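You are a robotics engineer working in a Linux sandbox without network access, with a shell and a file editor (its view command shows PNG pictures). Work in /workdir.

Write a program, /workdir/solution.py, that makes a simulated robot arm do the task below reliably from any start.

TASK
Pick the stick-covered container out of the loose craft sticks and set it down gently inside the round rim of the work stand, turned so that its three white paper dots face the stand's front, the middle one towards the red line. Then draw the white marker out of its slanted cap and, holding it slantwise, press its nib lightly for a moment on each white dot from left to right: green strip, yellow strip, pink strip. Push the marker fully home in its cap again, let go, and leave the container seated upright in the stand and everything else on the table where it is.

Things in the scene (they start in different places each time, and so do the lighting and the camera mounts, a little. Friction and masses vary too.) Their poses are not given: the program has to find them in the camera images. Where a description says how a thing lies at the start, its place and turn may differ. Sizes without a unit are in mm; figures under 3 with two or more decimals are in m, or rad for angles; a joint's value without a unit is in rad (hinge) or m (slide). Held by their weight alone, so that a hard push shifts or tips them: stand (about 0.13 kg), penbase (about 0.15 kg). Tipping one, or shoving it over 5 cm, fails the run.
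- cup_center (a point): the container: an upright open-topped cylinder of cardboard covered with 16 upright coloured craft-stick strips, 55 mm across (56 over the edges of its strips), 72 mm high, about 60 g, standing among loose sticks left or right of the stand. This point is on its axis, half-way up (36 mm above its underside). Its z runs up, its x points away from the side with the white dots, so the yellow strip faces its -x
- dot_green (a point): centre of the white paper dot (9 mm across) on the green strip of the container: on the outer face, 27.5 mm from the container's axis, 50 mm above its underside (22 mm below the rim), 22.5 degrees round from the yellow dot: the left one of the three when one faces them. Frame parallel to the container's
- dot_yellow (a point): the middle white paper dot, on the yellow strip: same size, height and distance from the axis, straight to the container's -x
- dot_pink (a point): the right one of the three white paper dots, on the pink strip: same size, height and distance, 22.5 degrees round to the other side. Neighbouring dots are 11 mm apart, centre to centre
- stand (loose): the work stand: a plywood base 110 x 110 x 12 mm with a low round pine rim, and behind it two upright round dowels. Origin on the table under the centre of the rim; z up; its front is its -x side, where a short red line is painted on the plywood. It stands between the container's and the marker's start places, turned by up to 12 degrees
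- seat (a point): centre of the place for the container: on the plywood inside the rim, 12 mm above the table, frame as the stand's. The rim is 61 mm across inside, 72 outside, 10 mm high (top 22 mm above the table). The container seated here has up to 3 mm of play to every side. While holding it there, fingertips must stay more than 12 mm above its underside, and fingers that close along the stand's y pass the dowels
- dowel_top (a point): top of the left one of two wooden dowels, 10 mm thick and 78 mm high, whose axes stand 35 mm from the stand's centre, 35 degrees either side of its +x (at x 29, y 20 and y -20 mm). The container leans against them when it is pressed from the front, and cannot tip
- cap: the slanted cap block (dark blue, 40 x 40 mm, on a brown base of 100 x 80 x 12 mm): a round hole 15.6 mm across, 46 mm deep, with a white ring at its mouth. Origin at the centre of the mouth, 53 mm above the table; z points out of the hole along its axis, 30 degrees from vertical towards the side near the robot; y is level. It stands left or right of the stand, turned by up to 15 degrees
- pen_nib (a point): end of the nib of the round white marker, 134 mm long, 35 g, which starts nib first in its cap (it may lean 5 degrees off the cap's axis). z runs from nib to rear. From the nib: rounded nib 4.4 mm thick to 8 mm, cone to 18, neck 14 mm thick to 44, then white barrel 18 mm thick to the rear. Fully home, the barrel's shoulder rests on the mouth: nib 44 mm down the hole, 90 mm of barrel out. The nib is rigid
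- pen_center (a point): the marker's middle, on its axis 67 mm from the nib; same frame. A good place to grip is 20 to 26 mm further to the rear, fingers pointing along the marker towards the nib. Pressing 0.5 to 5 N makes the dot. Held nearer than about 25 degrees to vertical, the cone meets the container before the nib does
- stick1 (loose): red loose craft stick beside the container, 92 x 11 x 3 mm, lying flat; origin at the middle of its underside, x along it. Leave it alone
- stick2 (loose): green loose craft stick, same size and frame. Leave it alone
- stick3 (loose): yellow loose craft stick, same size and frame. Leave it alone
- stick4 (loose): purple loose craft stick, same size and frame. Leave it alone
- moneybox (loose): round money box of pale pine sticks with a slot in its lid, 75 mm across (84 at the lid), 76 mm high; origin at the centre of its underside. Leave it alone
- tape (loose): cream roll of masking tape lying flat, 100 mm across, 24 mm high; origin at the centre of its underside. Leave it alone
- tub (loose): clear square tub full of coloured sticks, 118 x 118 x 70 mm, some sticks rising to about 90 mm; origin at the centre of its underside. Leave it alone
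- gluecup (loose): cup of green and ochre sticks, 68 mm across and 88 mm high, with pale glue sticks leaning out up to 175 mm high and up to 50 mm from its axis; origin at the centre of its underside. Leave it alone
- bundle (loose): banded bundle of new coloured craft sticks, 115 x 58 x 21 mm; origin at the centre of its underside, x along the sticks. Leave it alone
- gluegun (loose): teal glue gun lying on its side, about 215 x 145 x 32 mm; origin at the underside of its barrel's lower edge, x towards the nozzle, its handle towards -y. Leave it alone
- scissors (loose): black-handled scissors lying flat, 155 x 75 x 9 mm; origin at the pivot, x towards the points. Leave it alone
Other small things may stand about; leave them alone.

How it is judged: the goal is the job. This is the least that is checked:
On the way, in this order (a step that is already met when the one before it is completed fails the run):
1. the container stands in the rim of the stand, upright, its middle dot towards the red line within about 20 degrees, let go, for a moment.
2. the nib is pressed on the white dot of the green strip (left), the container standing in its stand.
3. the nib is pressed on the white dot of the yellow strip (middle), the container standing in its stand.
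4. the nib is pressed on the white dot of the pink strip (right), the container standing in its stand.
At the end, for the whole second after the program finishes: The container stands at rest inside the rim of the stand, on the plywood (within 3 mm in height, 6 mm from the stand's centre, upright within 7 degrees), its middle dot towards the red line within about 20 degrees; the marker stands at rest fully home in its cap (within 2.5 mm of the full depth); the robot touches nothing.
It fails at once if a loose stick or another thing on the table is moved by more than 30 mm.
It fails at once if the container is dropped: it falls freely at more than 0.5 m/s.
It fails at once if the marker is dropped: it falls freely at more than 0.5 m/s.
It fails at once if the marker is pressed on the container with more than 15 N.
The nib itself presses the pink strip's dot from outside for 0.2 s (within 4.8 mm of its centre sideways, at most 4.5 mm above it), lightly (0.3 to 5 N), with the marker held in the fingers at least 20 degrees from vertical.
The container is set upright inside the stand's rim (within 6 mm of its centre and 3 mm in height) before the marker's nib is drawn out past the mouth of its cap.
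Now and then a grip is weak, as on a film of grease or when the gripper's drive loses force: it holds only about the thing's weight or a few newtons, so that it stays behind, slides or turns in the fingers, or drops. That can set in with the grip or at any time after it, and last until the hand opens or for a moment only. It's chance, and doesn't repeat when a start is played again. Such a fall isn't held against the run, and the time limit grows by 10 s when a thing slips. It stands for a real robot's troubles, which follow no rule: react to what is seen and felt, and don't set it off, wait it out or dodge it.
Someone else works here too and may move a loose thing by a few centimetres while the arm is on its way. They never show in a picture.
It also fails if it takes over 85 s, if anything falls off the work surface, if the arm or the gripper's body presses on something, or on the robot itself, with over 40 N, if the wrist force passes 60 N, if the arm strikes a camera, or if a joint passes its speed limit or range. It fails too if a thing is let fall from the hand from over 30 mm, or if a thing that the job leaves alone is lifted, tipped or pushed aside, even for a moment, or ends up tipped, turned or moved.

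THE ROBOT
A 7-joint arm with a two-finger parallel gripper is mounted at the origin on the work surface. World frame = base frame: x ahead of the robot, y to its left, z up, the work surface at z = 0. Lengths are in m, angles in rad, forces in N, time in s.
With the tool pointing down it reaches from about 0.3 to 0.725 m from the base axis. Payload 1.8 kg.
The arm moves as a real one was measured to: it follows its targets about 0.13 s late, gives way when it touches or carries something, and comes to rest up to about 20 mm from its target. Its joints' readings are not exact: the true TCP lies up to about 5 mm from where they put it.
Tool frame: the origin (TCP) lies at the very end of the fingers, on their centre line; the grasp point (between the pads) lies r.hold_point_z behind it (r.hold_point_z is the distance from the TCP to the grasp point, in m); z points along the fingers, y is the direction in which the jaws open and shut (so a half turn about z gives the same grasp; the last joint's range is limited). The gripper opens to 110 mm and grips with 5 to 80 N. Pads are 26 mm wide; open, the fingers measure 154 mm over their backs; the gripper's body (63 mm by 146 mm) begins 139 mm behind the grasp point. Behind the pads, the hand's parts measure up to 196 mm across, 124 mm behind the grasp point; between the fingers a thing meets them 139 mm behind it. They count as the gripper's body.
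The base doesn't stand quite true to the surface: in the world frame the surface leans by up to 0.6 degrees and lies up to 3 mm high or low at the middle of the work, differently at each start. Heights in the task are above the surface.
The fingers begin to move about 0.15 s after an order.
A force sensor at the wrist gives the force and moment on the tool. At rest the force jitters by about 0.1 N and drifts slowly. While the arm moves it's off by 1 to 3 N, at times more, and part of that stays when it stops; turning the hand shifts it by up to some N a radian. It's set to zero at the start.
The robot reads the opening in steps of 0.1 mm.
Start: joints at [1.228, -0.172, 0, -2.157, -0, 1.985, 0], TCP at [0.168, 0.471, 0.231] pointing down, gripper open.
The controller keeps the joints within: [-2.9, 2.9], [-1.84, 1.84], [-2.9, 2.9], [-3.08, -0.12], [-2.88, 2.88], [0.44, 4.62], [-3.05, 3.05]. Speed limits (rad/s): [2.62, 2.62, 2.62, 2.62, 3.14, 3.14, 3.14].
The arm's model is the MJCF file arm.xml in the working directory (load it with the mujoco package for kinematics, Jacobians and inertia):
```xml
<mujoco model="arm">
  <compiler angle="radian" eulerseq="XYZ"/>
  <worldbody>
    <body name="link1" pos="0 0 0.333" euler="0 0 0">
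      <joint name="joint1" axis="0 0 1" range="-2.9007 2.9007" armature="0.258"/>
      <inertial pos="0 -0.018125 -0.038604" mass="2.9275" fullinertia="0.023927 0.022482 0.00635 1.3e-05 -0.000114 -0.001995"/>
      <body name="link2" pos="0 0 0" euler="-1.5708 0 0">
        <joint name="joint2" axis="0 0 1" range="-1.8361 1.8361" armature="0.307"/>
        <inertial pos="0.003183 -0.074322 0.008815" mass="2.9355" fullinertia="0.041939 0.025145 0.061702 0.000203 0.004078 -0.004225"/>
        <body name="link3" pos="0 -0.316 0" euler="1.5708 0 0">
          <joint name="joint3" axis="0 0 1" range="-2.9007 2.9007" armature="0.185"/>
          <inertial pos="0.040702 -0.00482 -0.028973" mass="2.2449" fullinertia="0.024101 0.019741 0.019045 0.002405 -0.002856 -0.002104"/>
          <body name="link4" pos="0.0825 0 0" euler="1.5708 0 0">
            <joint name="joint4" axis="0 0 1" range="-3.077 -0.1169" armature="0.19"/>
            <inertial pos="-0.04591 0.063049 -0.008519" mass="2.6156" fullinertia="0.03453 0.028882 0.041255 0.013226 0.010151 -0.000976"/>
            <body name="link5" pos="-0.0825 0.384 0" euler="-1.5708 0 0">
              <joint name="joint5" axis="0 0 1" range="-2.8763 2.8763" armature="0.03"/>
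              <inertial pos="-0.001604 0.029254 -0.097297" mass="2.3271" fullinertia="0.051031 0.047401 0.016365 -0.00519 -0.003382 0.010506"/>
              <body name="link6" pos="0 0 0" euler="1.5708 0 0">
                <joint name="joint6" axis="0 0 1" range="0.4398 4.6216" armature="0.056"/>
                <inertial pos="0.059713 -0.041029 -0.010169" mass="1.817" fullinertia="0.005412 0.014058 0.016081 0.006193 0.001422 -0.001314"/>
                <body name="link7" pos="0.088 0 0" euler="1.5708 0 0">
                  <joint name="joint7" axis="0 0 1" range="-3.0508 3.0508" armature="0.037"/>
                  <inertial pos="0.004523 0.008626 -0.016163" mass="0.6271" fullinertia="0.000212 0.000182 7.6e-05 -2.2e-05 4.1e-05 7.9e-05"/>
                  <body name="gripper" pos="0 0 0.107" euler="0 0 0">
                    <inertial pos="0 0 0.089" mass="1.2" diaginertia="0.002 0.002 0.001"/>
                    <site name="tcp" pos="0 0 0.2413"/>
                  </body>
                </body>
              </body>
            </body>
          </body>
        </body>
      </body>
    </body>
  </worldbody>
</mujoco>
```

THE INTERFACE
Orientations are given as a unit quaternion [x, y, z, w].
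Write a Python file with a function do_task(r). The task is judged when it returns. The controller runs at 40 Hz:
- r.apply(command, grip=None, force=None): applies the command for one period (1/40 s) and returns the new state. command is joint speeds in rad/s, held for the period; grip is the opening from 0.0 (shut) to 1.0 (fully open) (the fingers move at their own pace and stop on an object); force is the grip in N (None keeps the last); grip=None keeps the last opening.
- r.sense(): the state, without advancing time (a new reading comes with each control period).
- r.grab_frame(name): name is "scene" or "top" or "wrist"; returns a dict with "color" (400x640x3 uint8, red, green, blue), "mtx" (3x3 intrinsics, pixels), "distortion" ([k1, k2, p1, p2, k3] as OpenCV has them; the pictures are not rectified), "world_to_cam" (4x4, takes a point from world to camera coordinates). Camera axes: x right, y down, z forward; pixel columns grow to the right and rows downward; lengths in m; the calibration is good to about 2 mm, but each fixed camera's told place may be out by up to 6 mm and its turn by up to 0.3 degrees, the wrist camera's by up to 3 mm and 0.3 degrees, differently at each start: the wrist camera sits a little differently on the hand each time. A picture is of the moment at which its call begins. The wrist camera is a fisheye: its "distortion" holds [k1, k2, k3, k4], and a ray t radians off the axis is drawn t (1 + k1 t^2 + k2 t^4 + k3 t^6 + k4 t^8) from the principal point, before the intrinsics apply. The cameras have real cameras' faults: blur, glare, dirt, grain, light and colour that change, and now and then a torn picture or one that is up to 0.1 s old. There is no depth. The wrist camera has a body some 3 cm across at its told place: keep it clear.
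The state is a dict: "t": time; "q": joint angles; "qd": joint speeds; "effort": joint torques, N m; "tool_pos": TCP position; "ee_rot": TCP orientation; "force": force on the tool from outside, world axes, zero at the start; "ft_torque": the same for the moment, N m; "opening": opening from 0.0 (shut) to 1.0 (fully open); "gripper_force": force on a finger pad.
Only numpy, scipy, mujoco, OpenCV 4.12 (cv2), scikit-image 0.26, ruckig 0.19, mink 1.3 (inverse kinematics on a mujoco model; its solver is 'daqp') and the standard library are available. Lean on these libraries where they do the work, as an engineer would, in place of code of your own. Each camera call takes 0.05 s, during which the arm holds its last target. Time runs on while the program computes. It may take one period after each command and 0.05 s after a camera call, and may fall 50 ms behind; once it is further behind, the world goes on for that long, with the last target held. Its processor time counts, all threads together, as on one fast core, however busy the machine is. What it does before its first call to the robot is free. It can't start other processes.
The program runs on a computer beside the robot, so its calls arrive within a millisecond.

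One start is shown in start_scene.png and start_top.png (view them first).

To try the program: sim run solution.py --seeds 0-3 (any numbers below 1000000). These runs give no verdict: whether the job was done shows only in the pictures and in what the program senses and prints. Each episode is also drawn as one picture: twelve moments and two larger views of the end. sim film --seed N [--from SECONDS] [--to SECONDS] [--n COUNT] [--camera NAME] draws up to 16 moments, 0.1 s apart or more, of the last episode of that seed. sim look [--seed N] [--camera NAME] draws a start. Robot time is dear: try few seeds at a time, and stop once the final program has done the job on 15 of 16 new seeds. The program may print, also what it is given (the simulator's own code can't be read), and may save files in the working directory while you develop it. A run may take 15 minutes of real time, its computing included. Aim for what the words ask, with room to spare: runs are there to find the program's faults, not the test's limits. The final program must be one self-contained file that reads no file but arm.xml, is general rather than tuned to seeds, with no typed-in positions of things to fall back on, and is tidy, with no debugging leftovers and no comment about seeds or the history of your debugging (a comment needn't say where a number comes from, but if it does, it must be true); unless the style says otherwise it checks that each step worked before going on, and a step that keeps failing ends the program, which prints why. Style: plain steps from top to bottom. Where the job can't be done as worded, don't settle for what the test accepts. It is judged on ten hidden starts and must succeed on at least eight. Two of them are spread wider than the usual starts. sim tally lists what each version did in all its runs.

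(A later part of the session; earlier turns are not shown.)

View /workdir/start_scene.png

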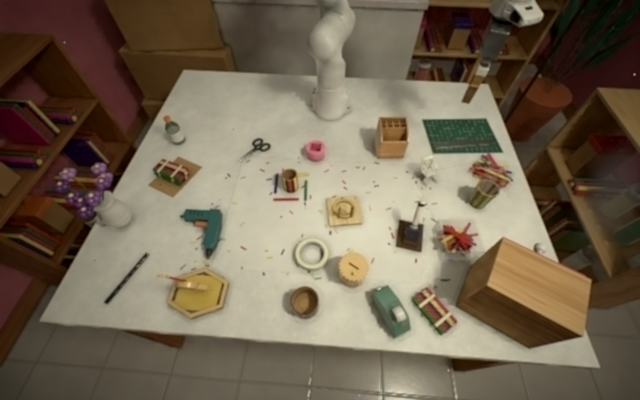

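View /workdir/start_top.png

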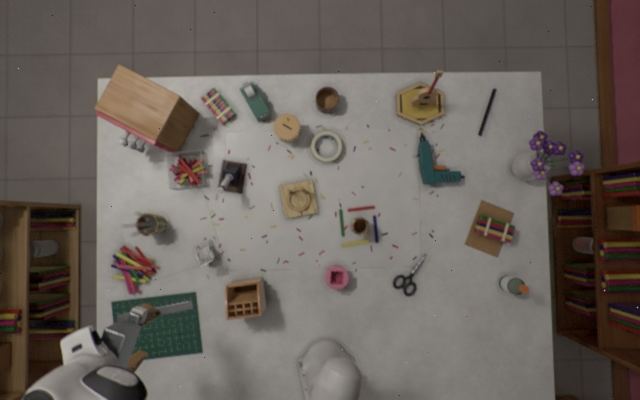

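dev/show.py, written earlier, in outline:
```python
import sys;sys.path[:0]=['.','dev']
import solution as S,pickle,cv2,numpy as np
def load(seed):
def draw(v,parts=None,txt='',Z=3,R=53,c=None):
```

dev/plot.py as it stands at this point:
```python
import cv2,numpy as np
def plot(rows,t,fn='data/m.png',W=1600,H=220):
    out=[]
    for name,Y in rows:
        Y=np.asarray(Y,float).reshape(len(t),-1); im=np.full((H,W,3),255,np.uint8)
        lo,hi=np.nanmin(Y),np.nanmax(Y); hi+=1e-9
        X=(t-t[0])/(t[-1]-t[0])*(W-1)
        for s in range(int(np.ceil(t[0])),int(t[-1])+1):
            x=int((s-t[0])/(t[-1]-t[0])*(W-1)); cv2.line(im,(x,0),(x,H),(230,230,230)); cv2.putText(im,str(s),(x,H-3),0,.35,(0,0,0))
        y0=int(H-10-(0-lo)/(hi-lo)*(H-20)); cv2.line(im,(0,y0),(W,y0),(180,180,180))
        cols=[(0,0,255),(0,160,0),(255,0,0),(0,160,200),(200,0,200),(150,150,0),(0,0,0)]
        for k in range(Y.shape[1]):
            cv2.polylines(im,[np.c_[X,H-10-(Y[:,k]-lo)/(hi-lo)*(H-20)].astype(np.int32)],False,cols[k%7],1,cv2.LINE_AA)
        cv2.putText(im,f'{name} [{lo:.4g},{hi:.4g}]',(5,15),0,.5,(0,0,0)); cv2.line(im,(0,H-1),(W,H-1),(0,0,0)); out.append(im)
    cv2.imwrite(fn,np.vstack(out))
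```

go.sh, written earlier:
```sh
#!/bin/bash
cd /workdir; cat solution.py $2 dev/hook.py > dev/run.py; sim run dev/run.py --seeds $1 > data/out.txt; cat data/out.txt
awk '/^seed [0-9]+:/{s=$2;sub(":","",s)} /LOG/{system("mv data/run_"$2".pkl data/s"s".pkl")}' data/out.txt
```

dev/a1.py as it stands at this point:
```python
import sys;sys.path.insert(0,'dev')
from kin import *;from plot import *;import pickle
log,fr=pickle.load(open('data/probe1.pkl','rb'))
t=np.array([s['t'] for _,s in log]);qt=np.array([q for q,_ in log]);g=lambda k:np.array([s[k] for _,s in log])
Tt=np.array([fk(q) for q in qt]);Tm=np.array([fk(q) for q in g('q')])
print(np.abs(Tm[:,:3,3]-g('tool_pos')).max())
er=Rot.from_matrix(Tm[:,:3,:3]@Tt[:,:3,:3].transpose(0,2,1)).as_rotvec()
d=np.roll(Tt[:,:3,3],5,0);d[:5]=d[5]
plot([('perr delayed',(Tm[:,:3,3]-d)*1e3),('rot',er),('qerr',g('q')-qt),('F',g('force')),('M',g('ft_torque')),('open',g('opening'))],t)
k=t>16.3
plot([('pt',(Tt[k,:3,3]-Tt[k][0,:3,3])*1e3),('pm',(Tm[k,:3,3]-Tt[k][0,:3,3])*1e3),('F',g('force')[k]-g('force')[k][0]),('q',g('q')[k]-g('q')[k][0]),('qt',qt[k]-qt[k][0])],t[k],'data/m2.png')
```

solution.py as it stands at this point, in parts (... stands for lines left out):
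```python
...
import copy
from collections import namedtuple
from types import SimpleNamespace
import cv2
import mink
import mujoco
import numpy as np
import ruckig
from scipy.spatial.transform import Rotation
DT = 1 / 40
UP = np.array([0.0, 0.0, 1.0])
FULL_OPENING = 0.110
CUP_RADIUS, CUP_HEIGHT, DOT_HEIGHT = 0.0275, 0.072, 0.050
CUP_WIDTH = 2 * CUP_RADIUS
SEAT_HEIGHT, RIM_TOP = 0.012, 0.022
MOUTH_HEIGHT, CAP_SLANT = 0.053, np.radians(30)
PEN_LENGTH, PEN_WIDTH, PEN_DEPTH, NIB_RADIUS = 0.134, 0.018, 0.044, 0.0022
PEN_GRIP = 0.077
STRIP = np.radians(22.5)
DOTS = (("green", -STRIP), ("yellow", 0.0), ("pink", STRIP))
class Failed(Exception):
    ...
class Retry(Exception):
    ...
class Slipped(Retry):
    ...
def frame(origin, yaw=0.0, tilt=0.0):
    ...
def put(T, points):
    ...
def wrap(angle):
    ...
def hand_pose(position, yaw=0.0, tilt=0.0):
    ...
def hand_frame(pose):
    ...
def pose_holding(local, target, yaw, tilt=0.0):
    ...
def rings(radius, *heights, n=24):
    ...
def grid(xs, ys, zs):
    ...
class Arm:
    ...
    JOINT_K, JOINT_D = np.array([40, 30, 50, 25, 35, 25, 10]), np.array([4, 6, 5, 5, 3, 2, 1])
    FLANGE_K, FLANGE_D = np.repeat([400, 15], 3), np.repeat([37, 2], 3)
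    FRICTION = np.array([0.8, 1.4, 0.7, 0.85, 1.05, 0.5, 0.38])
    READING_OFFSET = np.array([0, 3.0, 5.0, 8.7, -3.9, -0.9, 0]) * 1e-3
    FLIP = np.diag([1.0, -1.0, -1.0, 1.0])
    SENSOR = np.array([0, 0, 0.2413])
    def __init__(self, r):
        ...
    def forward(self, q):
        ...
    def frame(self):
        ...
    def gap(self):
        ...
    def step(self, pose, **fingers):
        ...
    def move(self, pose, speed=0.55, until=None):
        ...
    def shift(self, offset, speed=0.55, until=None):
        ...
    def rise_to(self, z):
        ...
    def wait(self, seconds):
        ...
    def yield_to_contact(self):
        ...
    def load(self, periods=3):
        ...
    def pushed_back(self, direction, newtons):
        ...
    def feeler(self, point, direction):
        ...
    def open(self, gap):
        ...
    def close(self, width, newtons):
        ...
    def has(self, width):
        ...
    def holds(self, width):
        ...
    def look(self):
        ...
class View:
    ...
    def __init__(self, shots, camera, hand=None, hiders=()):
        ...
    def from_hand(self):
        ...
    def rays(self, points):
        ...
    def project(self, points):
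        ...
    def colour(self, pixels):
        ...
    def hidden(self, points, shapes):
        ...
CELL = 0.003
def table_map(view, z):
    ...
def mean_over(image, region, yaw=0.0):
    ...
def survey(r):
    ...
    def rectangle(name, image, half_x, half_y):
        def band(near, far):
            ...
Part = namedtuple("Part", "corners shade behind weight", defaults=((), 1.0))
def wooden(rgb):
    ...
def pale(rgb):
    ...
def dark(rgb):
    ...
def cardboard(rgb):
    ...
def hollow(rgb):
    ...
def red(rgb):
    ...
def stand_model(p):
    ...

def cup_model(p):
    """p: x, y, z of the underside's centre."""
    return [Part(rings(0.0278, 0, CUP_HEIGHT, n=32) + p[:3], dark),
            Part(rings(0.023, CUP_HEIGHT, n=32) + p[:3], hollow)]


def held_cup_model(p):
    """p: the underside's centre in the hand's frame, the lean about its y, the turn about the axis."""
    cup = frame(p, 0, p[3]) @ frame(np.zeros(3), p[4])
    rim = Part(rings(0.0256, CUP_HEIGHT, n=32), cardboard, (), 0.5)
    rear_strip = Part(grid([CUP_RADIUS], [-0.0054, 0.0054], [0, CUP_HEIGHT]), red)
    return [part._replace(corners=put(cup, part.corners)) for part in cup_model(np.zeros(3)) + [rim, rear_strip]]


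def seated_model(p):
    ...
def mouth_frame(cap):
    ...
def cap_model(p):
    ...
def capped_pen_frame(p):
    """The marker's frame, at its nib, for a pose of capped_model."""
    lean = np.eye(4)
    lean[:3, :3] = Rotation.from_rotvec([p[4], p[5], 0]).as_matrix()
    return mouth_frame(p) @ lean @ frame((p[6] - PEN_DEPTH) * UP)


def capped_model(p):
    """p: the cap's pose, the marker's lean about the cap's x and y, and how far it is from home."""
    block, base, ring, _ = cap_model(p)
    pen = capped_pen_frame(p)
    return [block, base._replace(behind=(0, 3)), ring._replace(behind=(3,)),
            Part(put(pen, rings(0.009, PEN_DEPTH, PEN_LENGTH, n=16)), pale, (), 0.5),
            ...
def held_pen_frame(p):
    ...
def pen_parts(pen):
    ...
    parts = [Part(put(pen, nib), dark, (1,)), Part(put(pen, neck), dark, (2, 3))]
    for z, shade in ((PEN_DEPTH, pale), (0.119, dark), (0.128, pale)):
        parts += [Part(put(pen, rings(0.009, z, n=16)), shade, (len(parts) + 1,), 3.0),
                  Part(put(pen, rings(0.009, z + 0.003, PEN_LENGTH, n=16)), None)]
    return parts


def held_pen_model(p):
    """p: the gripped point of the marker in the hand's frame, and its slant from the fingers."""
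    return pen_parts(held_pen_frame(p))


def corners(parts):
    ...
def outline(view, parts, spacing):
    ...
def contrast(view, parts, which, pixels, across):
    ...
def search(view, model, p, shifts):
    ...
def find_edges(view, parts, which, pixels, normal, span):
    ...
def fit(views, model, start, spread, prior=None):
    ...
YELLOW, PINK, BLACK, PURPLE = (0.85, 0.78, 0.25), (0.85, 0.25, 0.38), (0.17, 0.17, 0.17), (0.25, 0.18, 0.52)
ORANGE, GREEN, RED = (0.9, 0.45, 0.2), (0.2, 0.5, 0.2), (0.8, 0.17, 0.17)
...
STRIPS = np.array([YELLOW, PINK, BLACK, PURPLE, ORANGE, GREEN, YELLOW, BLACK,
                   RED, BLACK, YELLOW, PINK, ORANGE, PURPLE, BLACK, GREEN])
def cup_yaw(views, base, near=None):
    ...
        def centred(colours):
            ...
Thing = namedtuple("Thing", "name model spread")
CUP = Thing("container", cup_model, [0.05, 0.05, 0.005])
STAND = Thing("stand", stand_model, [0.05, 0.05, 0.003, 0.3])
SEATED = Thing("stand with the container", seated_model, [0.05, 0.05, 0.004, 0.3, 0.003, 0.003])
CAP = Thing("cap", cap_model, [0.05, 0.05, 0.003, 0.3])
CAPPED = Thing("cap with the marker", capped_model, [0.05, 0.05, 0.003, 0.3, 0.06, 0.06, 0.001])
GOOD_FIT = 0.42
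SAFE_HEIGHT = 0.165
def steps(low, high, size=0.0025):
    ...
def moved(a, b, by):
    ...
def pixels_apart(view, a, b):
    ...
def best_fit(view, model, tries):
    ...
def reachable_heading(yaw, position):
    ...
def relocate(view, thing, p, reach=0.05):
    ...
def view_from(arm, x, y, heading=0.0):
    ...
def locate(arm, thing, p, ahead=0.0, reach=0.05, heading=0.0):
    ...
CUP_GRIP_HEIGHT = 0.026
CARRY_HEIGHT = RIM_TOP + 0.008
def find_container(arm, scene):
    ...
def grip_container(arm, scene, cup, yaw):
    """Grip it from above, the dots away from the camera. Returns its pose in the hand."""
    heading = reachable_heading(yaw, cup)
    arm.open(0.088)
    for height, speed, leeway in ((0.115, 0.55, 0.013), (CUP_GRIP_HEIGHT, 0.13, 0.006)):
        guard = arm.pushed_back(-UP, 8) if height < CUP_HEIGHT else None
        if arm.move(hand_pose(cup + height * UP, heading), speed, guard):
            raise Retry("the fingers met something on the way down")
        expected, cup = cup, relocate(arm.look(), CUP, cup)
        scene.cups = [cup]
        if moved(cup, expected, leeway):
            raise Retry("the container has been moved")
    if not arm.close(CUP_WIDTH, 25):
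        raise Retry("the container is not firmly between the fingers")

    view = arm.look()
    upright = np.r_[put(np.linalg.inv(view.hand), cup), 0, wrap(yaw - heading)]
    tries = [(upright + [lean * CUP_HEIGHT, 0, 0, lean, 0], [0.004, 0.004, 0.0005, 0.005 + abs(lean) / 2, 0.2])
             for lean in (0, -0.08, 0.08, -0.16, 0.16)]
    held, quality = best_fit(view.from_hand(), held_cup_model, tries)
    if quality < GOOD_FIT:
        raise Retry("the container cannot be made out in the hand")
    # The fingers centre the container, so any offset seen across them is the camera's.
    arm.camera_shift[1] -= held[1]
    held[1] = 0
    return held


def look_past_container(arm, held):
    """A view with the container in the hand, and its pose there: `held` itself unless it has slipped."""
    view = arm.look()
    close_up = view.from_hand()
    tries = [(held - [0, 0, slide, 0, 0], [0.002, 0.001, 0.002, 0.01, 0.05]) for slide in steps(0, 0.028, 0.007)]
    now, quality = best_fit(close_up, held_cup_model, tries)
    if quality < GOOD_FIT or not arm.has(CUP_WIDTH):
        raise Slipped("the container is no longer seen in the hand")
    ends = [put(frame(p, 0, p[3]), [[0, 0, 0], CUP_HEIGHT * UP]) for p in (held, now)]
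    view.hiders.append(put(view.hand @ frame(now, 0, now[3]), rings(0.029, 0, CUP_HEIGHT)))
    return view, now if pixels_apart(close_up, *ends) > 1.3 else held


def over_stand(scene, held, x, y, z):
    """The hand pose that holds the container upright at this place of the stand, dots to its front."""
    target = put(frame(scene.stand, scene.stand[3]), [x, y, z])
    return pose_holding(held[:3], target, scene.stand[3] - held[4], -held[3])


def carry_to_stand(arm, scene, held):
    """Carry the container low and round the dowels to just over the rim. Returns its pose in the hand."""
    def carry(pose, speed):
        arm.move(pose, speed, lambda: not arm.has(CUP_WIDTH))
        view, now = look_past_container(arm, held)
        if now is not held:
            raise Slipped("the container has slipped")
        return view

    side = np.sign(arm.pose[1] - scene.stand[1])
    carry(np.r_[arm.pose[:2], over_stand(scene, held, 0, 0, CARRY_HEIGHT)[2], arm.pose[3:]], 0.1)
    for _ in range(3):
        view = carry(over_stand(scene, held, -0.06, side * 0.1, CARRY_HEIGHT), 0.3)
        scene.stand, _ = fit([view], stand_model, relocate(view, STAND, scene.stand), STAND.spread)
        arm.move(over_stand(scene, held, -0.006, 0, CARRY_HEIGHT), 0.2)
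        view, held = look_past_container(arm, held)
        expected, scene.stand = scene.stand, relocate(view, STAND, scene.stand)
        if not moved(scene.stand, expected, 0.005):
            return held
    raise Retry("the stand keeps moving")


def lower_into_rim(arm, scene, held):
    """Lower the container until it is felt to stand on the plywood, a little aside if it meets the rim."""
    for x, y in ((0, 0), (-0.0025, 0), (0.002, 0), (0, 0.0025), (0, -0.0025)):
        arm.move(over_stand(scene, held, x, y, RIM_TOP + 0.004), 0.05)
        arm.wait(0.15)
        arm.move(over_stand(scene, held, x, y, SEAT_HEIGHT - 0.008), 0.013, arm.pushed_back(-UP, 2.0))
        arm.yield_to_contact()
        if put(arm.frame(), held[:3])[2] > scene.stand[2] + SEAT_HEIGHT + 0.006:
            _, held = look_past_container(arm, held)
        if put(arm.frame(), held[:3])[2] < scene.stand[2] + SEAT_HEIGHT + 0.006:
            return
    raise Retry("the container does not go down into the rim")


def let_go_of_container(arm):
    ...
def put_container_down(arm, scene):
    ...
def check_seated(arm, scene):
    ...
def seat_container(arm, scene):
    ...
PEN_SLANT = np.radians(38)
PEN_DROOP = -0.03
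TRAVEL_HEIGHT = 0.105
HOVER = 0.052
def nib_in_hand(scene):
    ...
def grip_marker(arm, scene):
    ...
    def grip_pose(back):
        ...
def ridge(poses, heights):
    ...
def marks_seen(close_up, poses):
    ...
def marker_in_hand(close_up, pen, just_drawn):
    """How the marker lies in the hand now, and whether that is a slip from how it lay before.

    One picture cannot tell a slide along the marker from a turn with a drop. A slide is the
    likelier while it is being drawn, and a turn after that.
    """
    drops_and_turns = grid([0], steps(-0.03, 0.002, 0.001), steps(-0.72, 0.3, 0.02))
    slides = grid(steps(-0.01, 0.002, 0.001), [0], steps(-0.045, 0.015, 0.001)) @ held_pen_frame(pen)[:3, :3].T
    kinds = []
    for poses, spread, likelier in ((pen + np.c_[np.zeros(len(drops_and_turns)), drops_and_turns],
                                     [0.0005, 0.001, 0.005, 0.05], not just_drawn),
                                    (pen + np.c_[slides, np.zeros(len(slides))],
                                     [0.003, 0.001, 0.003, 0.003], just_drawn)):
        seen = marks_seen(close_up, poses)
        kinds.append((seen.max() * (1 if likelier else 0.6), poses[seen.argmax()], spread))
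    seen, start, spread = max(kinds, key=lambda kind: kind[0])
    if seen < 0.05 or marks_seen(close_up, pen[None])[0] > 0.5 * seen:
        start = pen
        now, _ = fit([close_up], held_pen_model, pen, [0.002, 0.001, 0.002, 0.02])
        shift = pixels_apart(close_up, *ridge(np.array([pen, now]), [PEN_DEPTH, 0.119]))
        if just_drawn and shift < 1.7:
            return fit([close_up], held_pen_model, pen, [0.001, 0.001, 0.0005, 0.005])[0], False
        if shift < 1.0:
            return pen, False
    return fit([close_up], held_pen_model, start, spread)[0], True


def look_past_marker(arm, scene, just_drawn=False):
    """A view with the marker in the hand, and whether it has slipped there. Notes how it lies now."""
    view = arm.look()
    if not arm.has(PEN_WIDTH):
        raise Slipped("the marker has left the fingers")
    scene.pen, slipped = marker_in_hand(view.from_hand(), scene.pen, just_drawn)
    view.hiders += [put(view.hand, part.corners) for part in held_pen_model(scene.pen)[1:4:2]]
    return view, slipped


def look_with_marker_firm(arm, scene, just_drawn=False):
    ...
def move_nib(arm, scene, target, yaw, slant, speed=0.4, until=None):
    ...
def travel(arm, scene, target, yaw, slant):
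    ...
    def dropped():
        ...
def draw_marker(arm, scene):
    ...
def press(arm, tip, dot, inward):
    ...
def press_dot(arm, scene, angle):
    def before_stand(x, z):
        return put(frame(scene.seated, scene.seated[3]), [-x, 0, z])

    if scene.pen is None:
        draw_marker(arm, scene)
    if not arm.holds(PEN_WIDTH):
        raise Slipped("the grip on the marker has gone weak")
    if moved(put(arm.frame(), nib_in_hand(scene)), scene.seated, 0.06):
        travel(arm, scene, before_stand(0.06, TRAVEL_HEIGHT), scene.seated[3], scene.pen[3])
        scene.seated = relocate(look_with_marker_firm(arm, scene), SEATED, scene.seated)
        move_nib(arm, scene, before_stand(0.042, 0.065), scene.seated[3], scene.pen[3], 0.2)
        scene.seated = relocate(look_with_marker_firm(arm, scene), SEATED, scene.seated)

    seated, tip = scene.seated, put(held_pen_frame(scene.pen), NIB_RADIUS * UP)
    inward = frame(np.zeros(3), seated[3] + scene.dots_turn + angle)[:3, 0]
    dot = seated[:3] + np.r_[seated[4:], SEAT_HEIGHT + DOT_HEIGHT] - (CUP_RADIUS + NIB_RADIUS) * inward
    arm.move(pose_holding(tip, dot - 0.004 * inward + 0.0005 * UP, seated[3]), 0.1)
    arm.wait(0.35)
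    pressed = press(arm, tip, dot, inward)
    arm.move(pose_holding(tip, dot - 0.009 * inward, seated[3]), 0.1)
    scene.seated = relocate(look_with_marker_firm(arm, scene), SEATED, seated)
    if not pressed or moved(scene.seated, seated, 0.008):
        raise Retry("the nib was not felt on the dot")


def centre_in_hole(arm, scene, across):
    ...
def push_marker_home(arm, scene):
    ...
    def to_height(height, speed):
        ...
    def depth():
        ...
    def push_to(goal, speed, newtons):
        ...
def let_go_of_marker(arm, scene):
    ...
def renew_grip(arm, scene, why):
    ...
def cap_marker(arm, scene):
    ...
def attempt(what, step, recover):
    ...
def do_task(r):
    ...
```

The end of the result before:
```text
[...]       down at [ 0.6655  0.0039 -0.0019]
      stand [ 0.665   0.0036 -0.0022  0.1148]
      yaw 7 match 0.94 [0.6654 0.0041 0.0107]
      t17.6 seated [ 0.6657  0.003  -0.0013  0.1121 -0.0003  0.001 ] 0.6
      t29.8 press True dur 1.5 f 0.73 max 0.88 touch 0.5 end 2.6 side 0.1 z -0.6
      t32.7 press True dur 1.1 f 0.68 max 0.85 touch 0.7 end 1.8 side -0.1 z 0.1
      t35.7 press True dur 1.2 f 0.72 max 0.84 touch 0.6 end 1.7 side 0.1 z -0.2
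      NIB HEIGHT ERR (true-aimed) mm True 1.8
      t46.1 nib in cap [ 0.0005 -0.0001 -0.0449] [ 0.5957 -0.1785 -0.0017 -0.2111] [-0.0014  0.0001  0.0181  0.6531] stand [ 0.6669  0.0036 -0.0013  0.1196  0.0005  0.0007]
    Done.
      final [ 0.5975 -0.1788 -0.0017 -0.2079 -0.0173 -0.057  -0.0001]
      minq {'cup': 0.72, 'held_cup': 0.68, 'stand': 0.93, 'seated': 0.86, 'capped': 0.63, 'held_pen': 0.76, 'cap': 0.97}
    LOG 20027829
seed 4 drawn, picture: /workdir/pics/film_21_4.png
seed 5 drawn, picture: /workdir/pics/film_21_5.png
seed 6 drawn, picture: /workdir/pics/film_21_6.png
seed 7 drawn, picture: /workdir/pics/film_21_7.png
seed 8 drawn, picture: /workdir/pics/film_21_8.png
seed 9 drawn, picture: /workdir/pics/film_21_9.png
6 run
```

```bash
cd /workdir; python - <<'E'
import sys;sys.path[:0]=['.','dev']
from show import *;from solution import *;from plot import plot
rows=[];zs=np.arange(-0.01,0.15,0.0005)
for sd in (4,6,8):
    L=load(sd);ref=None;seen=set();P=[];print(sd)
    for f in L['fits']:
        if f['model']=='held_pen_model':
            u=L['V'][f['views'][0]].from_hand();print(f['views'],round(u.t,1),f['start'],f['p'],round(f['q'],2),round(pixels_apart(u,*ridge(np.array([f['start'],f['p']]),[.044,.119])),2))
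            if f['views'][0] in seen: continue
            seen.add(f['views'][0])
            if ref is None: ref=f['start']
            X=np.array([np.c_[np.full_like(zs,.009*np.cos(a)),np.full_like(zs,.009*np.sin(a)),zs] for a in (-.3,0,.3)])
            P.append(np.log(pale(u.colour(u.project(put(held_pen_frame(ref),X)))).mean(0)+8))
    rows.append((str(sd),np.array(P[:7]).T))
plot(rows,zs*100,'data/m2.png',H=280)
L=load(7)
for f in L['fits']:
    if f['model']=='held_cup_model' and f['views'][0] in(4,5,6):print(f['views'],f['start'],f['p'],round(f['q'],2))
E
python dev/show.py 7 3 9
```

View /workdir/data/m.png

View /workdir/data/m2.png

```text
4
[15] 24.8 [-0.0004 -0.      0.0188  0.6504] [-0.0007 -0.0001  0.0184  0.6478] 0.74 0.18
[15] 24.8 [-0.0004 -0.      0.0188  0.6504] [-0.0005 -0.      0.0187  0.6499] 0.7 0.07
[16] 26.5 [-0.0005 -0.      0.0187  0.6499] [-0.0008 -0.0001  0.0184  0.65  ] 0.7 0.16
[17] 27.5 [-0.0005 -0.      0.0187  0.6499] [-0.0008 -0.      0.0183  0.6478] 0.74 0.21
[18] 30.6 [-0.0005 -0.      0.0187  0.6499] [-0.0011 -0.0002  0.0178  0.6412] 0.71 0.39
[19] 33.7 [-0.0005 -0.      0.0187  0.6499] [-0.0014 -0.0001  0.017   0.6274] 0.77 0.66
[20] 37.0 [-0.0005 -0.      0.0187  0.6499] [-0.0014 -0.0002  0.0168  0.6176] 0.83 0.94
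[21] 44.9 [-0.0005 -0.      0.0207  0.7499] [-0.0006 -0.      0.02    0.7425] 0.75 0.44
[22] 45.9 [-0.0006 -0.      0.02    0.7425] [-0.0009 -0.0001  0.0194  0.7462] 0.71 0.09
6
[15] 25.9 [-0.0034  0.      0.0127  0.6464] [-0.0019 -0.0002  0.0164  0.6469] 0.71 0.79
[16] 26.9 [-0.0019 -0.0002  0.0134  0.6669] [-0.0019 -0.0002  0.0156  0.6681] 0.7 1.13
[17] 27.6 [-0.0019 -0.0002  0.0156  0.6681] [-0.002  -0.0003  0.0156  0.6689] 0.65 0.04
[21] 40.1 [-0.0001  0.      0.019   0.653 ] [-0.0008  0.0001  0.0183  0.6438] 0.7 0.48
[21] 40.1 [-0.0001  0.      0.019   0.653 ] [-0.0005  0.      0.0189  0.6517] 0.64 0.24
[22] 41.8 [-0.0005  0.      0.0189  0.6517] [-0.0011 -0.      0.0186  0.6508] 0.75 0.43
[23] 42.7 [-0.0005  0.      0.0189  0.6517] [-0.0012  0.0001  0.0181  0.647 ] 0.63 0.48
[24] 45.8 [-0.0005  0.      0.0189  0.6517] [-0.0014  0.      0.0179  0.6419] 0.7 0.63
[25] 48.8 [-0.0005  0.      0.0189  0.6517] [-0.0012  0.      0.0182  0.6439] 0.76 0.51
[26] 51.7 [-0.0005  0.      0.0189  0.6517] [-0.0013  0.      0.0183  0.6435] 0.72 0.59
[27] 58.2 [-0.0005  0.      0.0209  0.5517] [-0.0004  0.0001  0.0197  0.6142] 0.73 1.03
[28] 59.1 [-0.0004  0.0001  0.0197  0.6142] [-0.0004  0.0001  0.02    0.6222] 0.73 0.3
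8
[15] 27.5 [-0.0009 -0.      0.0186  0.6666] [-0.0016 -0.0004  0.0176  0.6556] 0.81 0.56
[15] 27.5 [-0.0009 -0.      0.0186  0.6666] [-0.0012 -0.0002  0.0184  0.6641] 0.78 0.29
[16] 29.0 [-0.0012 -0.0002  0.0184  0.6641] [-0.0018 -0.0003  0.0174  0.653 ] 0.82 0.41
[17] 29.9 [-0.0012 -0.0002  0.0184  0.6641] [-0.0018 -0.0004  0.0175  0.6526] 0.82 0.43
[18] 33.5 [-0.0012 -0.0002  0.0184  0.6641] [-0.0018 -0.0004  0.0175  0.6532] 0.81 0.4
[19] 36.8 [-0.0012 -0.0002  0.0184  0.6641] [-0.0018 -0.0004  0.0176  0.651 ] 0.77 0.45
[20] 40.0 [-0.0012 -0.0002  0.0184  0.6641] [-0.0018 -0.0003  0.0175  0.6524] 0.82 0.4
[21] 46.6 [-0.0012 -0.0002  0.0184  0.6641] [-0.0017 -0.0004  0.0176  0.6545] 0.82 0.34
[4] [ 0.0005  0.0002 -0.0261  0.      0.    ] [ 0.0005  0.     -0.0261 -0.0001  0.0092] 0.67
[4] [-0.0053  0.0002 -0.0261 -0.08    0.    ] [ 0.0002  0.0008 -0.0261 -0.0049  0.0099] 0.69
[4] [ 0.0063  0.0002 -0.0261  0.08    0.    ] [ 0.0009  0.0009 -0.026   0.0062  0.0092] 0.68
[4] [-0.011   0.0002 -0.0261 -0.16    0.    ] [-0.0059  0.0008 -0.0264 -0.0859 -0.0095] 0.61
[4] [ 0.012   0.0002 -0.0261  0.16    0.    ] [ 0.0017  0.0009 -0.026   0.0164  0.0137] 0.67
[5] [ 0.0005  0.     -0.0261 -0.0001  0.0092] [ 0.0004 -0.     -0.0262  0.0001  0.0062] 0.71
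[5] [ 0.0005  0.     -0.0331 -0.0001  0.0092] [-0.0008 -0.0002 -0.0288  0.0005 -0.0003] 0.68
[5] [ 0.0005  0.     -0.0401 -0.0001  0.0092] [-0.0027 -0.0009 -0.0395  0.0076  0.009 ] 0.44
[5] [ 0.0005  0.     -0.0471 -0.0001  0.0092] [-0.0015 -0.     -0.0471 -0.0029 -0.0048] 0.21
[5] [ 0.0005  0.     -0.0541 -0.0001  0.0092] [-0.0034  0.0004 -0.0537  0.0003 -0.0296] 0.28
[6] [ 0.0005  0.     -0.0261 -0.0001  0.0092] [ 0.0006  0.0001 -0.0291 -0.0056  0.0175] 0.67
[6] [ 0.0005  0.     -0.0331 -0.0001  0.0092] [-0.0003 -0.     -0.0321 -0.0014  0.0105] 0.72
[6] [ 0.0005  0.     -0.0401 -0.0001  0.0092] [-0.0014 -0.     -0.0355  0.0023 -0.0015] 0.69
[6] [ 0.0005  0.     -0.0471 -0.0001  0.0092] [-0.0032 -0.0003 -0.046   0.008  -0.0068] 0.48
[6] [ 0.0005  0.     -0.0541 -0.0001  0.0092] [-0.0046 -0.0002 -0.0511  0.0122 -0.0212] 0.44
```

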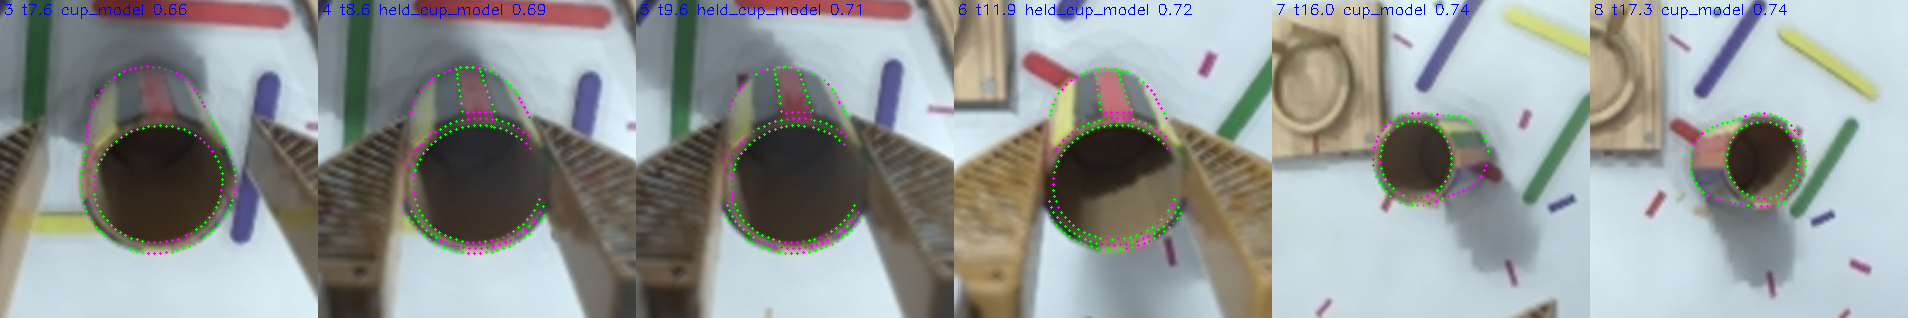

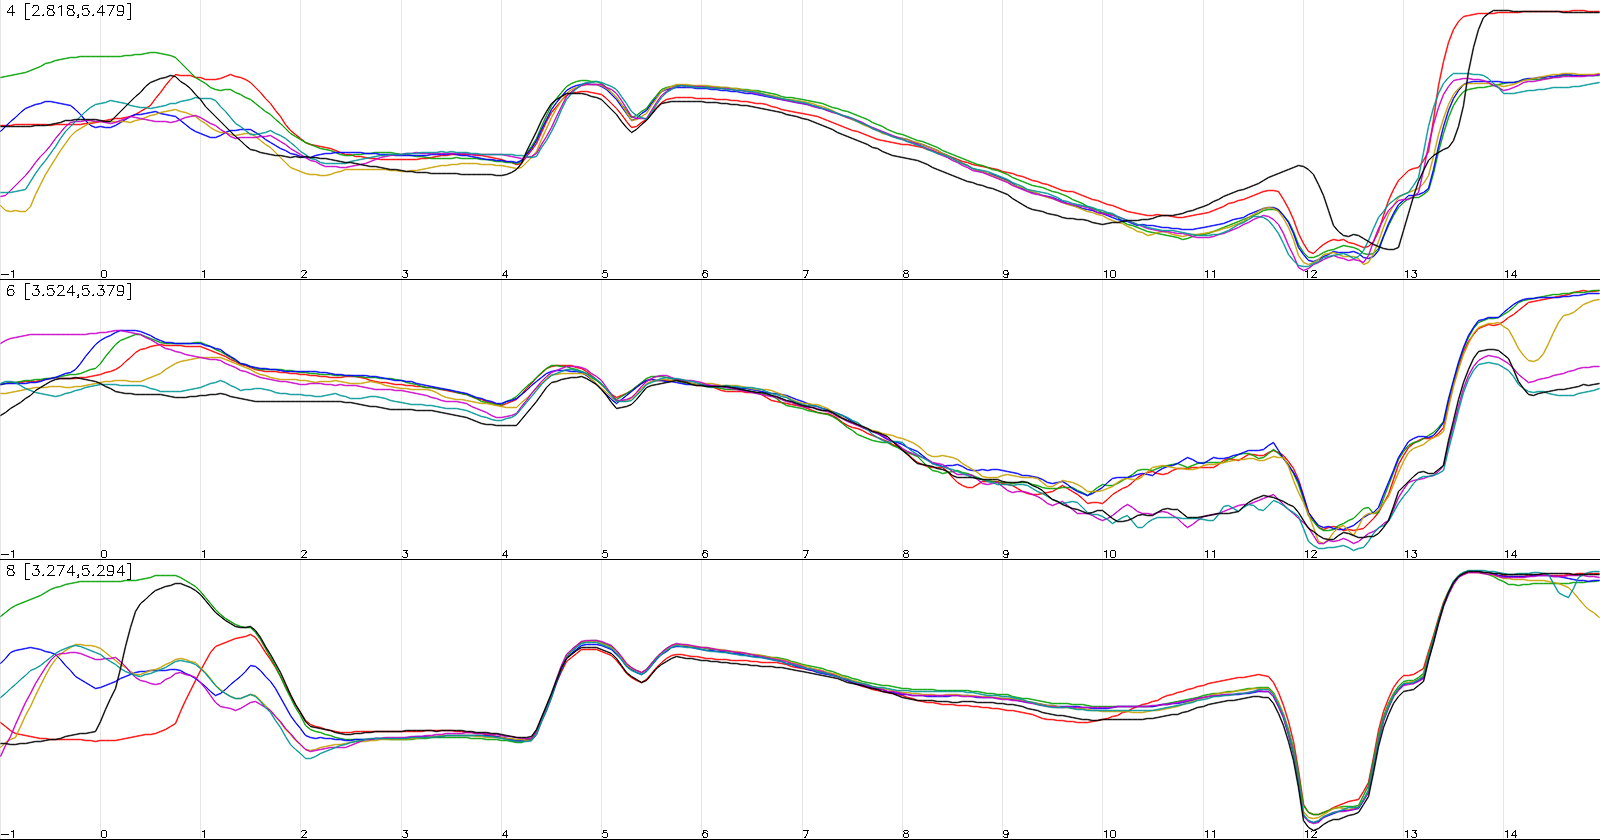

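```bash
cd /workdir; python - <<'E'
exec(open('dev/ed.py').read())
between('    seen, start, spread = max(kinds','def look_past_marker','''    seen, start, spread = max(kinds, key=lambda kind: kind[0])
    if seen < 0.05 or marks_seen(close_up, pen[None])[0] > 0.5 * seen:
        start, spread = pen, [0.002, 0.001, 0.002, 0.02]
    now, _ = fit([close_up], held_pen_model, start, spread)
    if pixels_apart(close_up, *ridge(np.array([pen, now]), [PEN_DEPTH, 0.119])) > (1.8 if just_drawn else 1.2):
        return now, True
    return fit([close_up], held_pen_model, pen, [0.001, 0.001, 0.0005, 0.005])[0] if just_drawn else pen, False


''')
rep("dot - 0.004 * inward + 0.0005 * UP","dot - 0.004 * inward")
rep("[0.002, 0.001, 0.002, 0.01, 0.05]) for slide","[0.001, 0.001, 0.005, 0.01, 0.05]) for slide")
between('def carry_to_stand','def lower_into_rim','''def carry_to_stand(arm, scene, held):
    """Carry the container low and round the dowels to just over the rim. Returns its pose in the hand.

    If it slips as it is lifted it is gripped anew. If it slips on the way, the rim is the nearest
    clear place for it, so it is carried on, a little higher.
    """
    def dropped():
        return not arm.has(CUP_WIDTH)

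    side, height = np.sign(arm.pose[1] - scene.stand[1]), CARRY_HEIGHT
    arm.move(np.r_[arm.pose[:2], over_stand(scene, held, 0, 0, height)[2], arm.pose[3:]], 0.1)
    if look_past_container(arm, held)[1] is not held or not arm.holds(CUP_WIDTH):
        raise Slipped("the container slips as it is lifted")
    for _ in range(3):
        arm.move(over_stand(scene, held, -0.06, side * 0.1, height), 0.3, dropped)
        view, now = look_past_container(arm, held)
        scene.stand, _ = fit([view], stand_model, relocate(view, STAND, scene.stand), STAND.spread)
        if now is not held:
            if now[2] < -CUP_GRIP_HEIGHT - 0.022:
                raise Slipped("the container is sliding out of the fingers")
            held, height = now, CARRY_HEIGHT + 0.006
            arm.rise_to(over_stand(scene, held, 0, 0, height)[2])
        arm.move(over_stand(scene, held, -0.006, 0, height), 0.2, dropped)
        view, held = look_past_container(arm, held)
        expected, scene.stand = scene.stand, relocate(view, STAND, scene.stand)
        if not moved(scene.stand, expected, 0.005):
            return held
    raise Retry("the stand keeps moving")


''')
save()
E
cat > dev/t_pen2.py <<'E'
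import sys;sys.path[:0]=['.','dev']
from show import *;from solution import *
for sd in map(int,sys.argv[1:]):
    L=load(sd);out=[];ref=None
    for f in L['fits']:
        i=f['views'][0]
        if f['model']=='capped_model' and len(f['views'])==1 and L['V'][i].state['gripper_force']>10:
            pen=np.linalg.inv(L['V'][i].hand)@capped_pen_frame(f['p']);ref=np.r_[put(pen,PEN_GRIP*UP)*[1,0,1],np.arctan2(-pen[0,2],pen[2,2])];first=True;last=i
        if f['model']=='held_pen_model' and i!=last:
            last=i;v=L['V'][i];v.hiders=v.hiders[:2];u=v.from_hand();old=ref;ref,sl=marker_in_hand(u,ref,first);first=False
            out.append(f"{i}:{'SLIP' if sl else '-'}({pixels_apart(u,*ridge(np.array([old,fit([u],held_pen_model,old,[.002,.001,.002,.02])[0]]),[.044,.119])):.1f})")
    print(sd,*out)
E
python dev/t_pen2.py 900 1 2 3 4 5 6 7 8 9
cat > dev/drop.py <<'E'

_st0=Arm.step;_D=dict(n=None)
def _drop_step(self,pose,**k):
    if _D['n'] is not None:
        _D['n']-=1
        if _D['n']==0: k=dict(grip=0.24);print('  INJECT drop at',self.pose)
        if _D['n']==-9: k=dict(grip=0.0)
    _st0(self,pose,**k)
Arm.step=_drop_step
_tr=travel
def travel(arm,scene,*a):
    if _D['n'] is None: _D['n']=[8,20,150][int(abs(scene.stand[0])*1e4)%3*0+WHEN]
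    _tr(arm,scene,*a)
def renew_grip(arm,scene,why):
    arm.rise_to(.18)
    for i in range(4): arm.wait(.5);arm.look()
    raise Failed('x')
E
for w in 1 2; do (echo "WHEN=$w"; cat dev/drop.py) > dev/x.py; dev/go.sh $((9+w)) dev/x.py | grep -v yaw; done
```

```text
900 15:-(0.8) 16:SLIP(1.4) 17:-(0.1) 18:-(0.1) 19:-(0.1) 20:-(0.1) 21:-(0.1) 22:-(0.1) 23:-(0.1) 24:-(0.1)
1 15:-(0.2) 16:-(0.1) 17:-(0.1) 18:-(0.1) 19:-(0.2) 20:-(0.1) 21:-(0.1)
2 15:-(0.9) 16:-(0.4) 17:-(0.5) 18:-(0.5) 19:-(0.5) 20:-(0.5) 21:-(0.5)
3 15:-(0.9) 16:-(0.5) 17:-(0.5) 18:-(0.5) 19:-(0.5) 20:-(0.5) 21:-(0.4)
4 15:-(0.2) 16:-(0.2) 17:-(0.2) 18:-(0.4) 19:-(0.7) 20:-(0.9) 21:SLIP(2.3) 22:-(0.1)
5 15:-(0.8) 16:-(0.4) 17:-(0.4) 18:-(0.5) 19:-(0.5) 20:-(0.5) 21:-(0.4)
6 15:-(0.4) 16:-(0.2) 17:-(0.1) 21:-(0.5) 22:-(0.4) 23:-(0.5) 24:-(0.6) 25:-(0.5) 26:-(0.6) 27:-(0.3) 28:-(0.3)
7 22:-(0.5) 23:-(0.2) 24:-(0.3) 25:-(0.3) 26:-(0.4) 27:-(0.4) 28:-(0.2)
8 15:-(0.6) 16:-(0.4) 17:-(0.4) 18:-(0.4) 19:-(0.5) 20:-(0.4) 21:-(0.3)
9 15:-(0.4) 16:-(0.4) 17:-(0.3) 18:-(0.4) 19:-(0.3) 20:-(0.3) 21:-(0.3)
seed 10: ran (31.47 s, 0.25 s of it while the program computed)
  peaks (forces smoothed over 0.04 s; joint_speed as a share of its limit): {'wrist_N': 5.82, 'joint_speed': 0.61}
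  printed:
      t7.8 held [-0.0001  0.     -0.0262 -0.0007  0.0114] -0.0023
      down at [ 0.5157 -0.0078 -0.0018]
      stand [ 0.5152 -0.0077 -0.0022 -0.0598]
      t17.7 seated [ 0.5168 -0.0075 -0.0011 -0.0592 -0.001  -0.0002] -0.6
      INJECT drop at [ 0.3731 -0.2169  0.1432  0.06   -0.0642]
    pressing the green dot: the marker has left the fingers
    Stopped: x.
      final [-0.0004  0.0001  0.0204  0.6255]
      minq {'cup': 0.66, 'held_cup': 0.64, 'stand': 0.94, 'seated': 0.87, 'capped': 0.75, 'held_pen': 0.82}
    LOG 20257279
seed 10 drawn, picture: /workdir/pics/film_22_10.png
1 run
seed 11: ran (37.16 s, 0.21 s of it while the program computed)
  peaks (forces smoothed over 0.04 s; joint_speed as a share of its limit): {'wrist_N': 4.61, 'joint_speed': 0.58}
  printed:
      t7.6 held [ 0.      0.     -0.0262 -0.0006  0.0026] 0.0006
      down at [ 0.6481 -0.0628 -0.008 ]
      stand [ 0.6477 -0.0627 -0.0053 -0.1874]
      t17.8 seated [ 0.6482 -0.0644 -0.0042 -0.1809 -0.0017 -0.0001] 0.4
      INJECT drop at [ 0.5764 -0.0387  0.098  -0.1821  0.    ]
      t31.0 press False dur 1.9 f -0.01 max 0.12 touch -3.5 end 9.0 side -0.0 z -0.1
    pressing the green dot: the marker has left the fingers
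    Stopped: x.
      WEAK [ 7.4583 53.6442 11.2703] [13.8833 53.6442 11.215 ] 5.8
      final [ 0.6484 -0.0633 -0.0042 -0.1821 -0.0018 -0.0001]
      minq {'cup': 0.67, 'held_cup': 0.68, 'stand': 0.9, 'seated': 0.85, 'capped': 0.64, 'held_pen': 0.73}
    LOG 20406296
seed 11 drawn, picture: /workdir/pics/film_23_11.png
1 run
```

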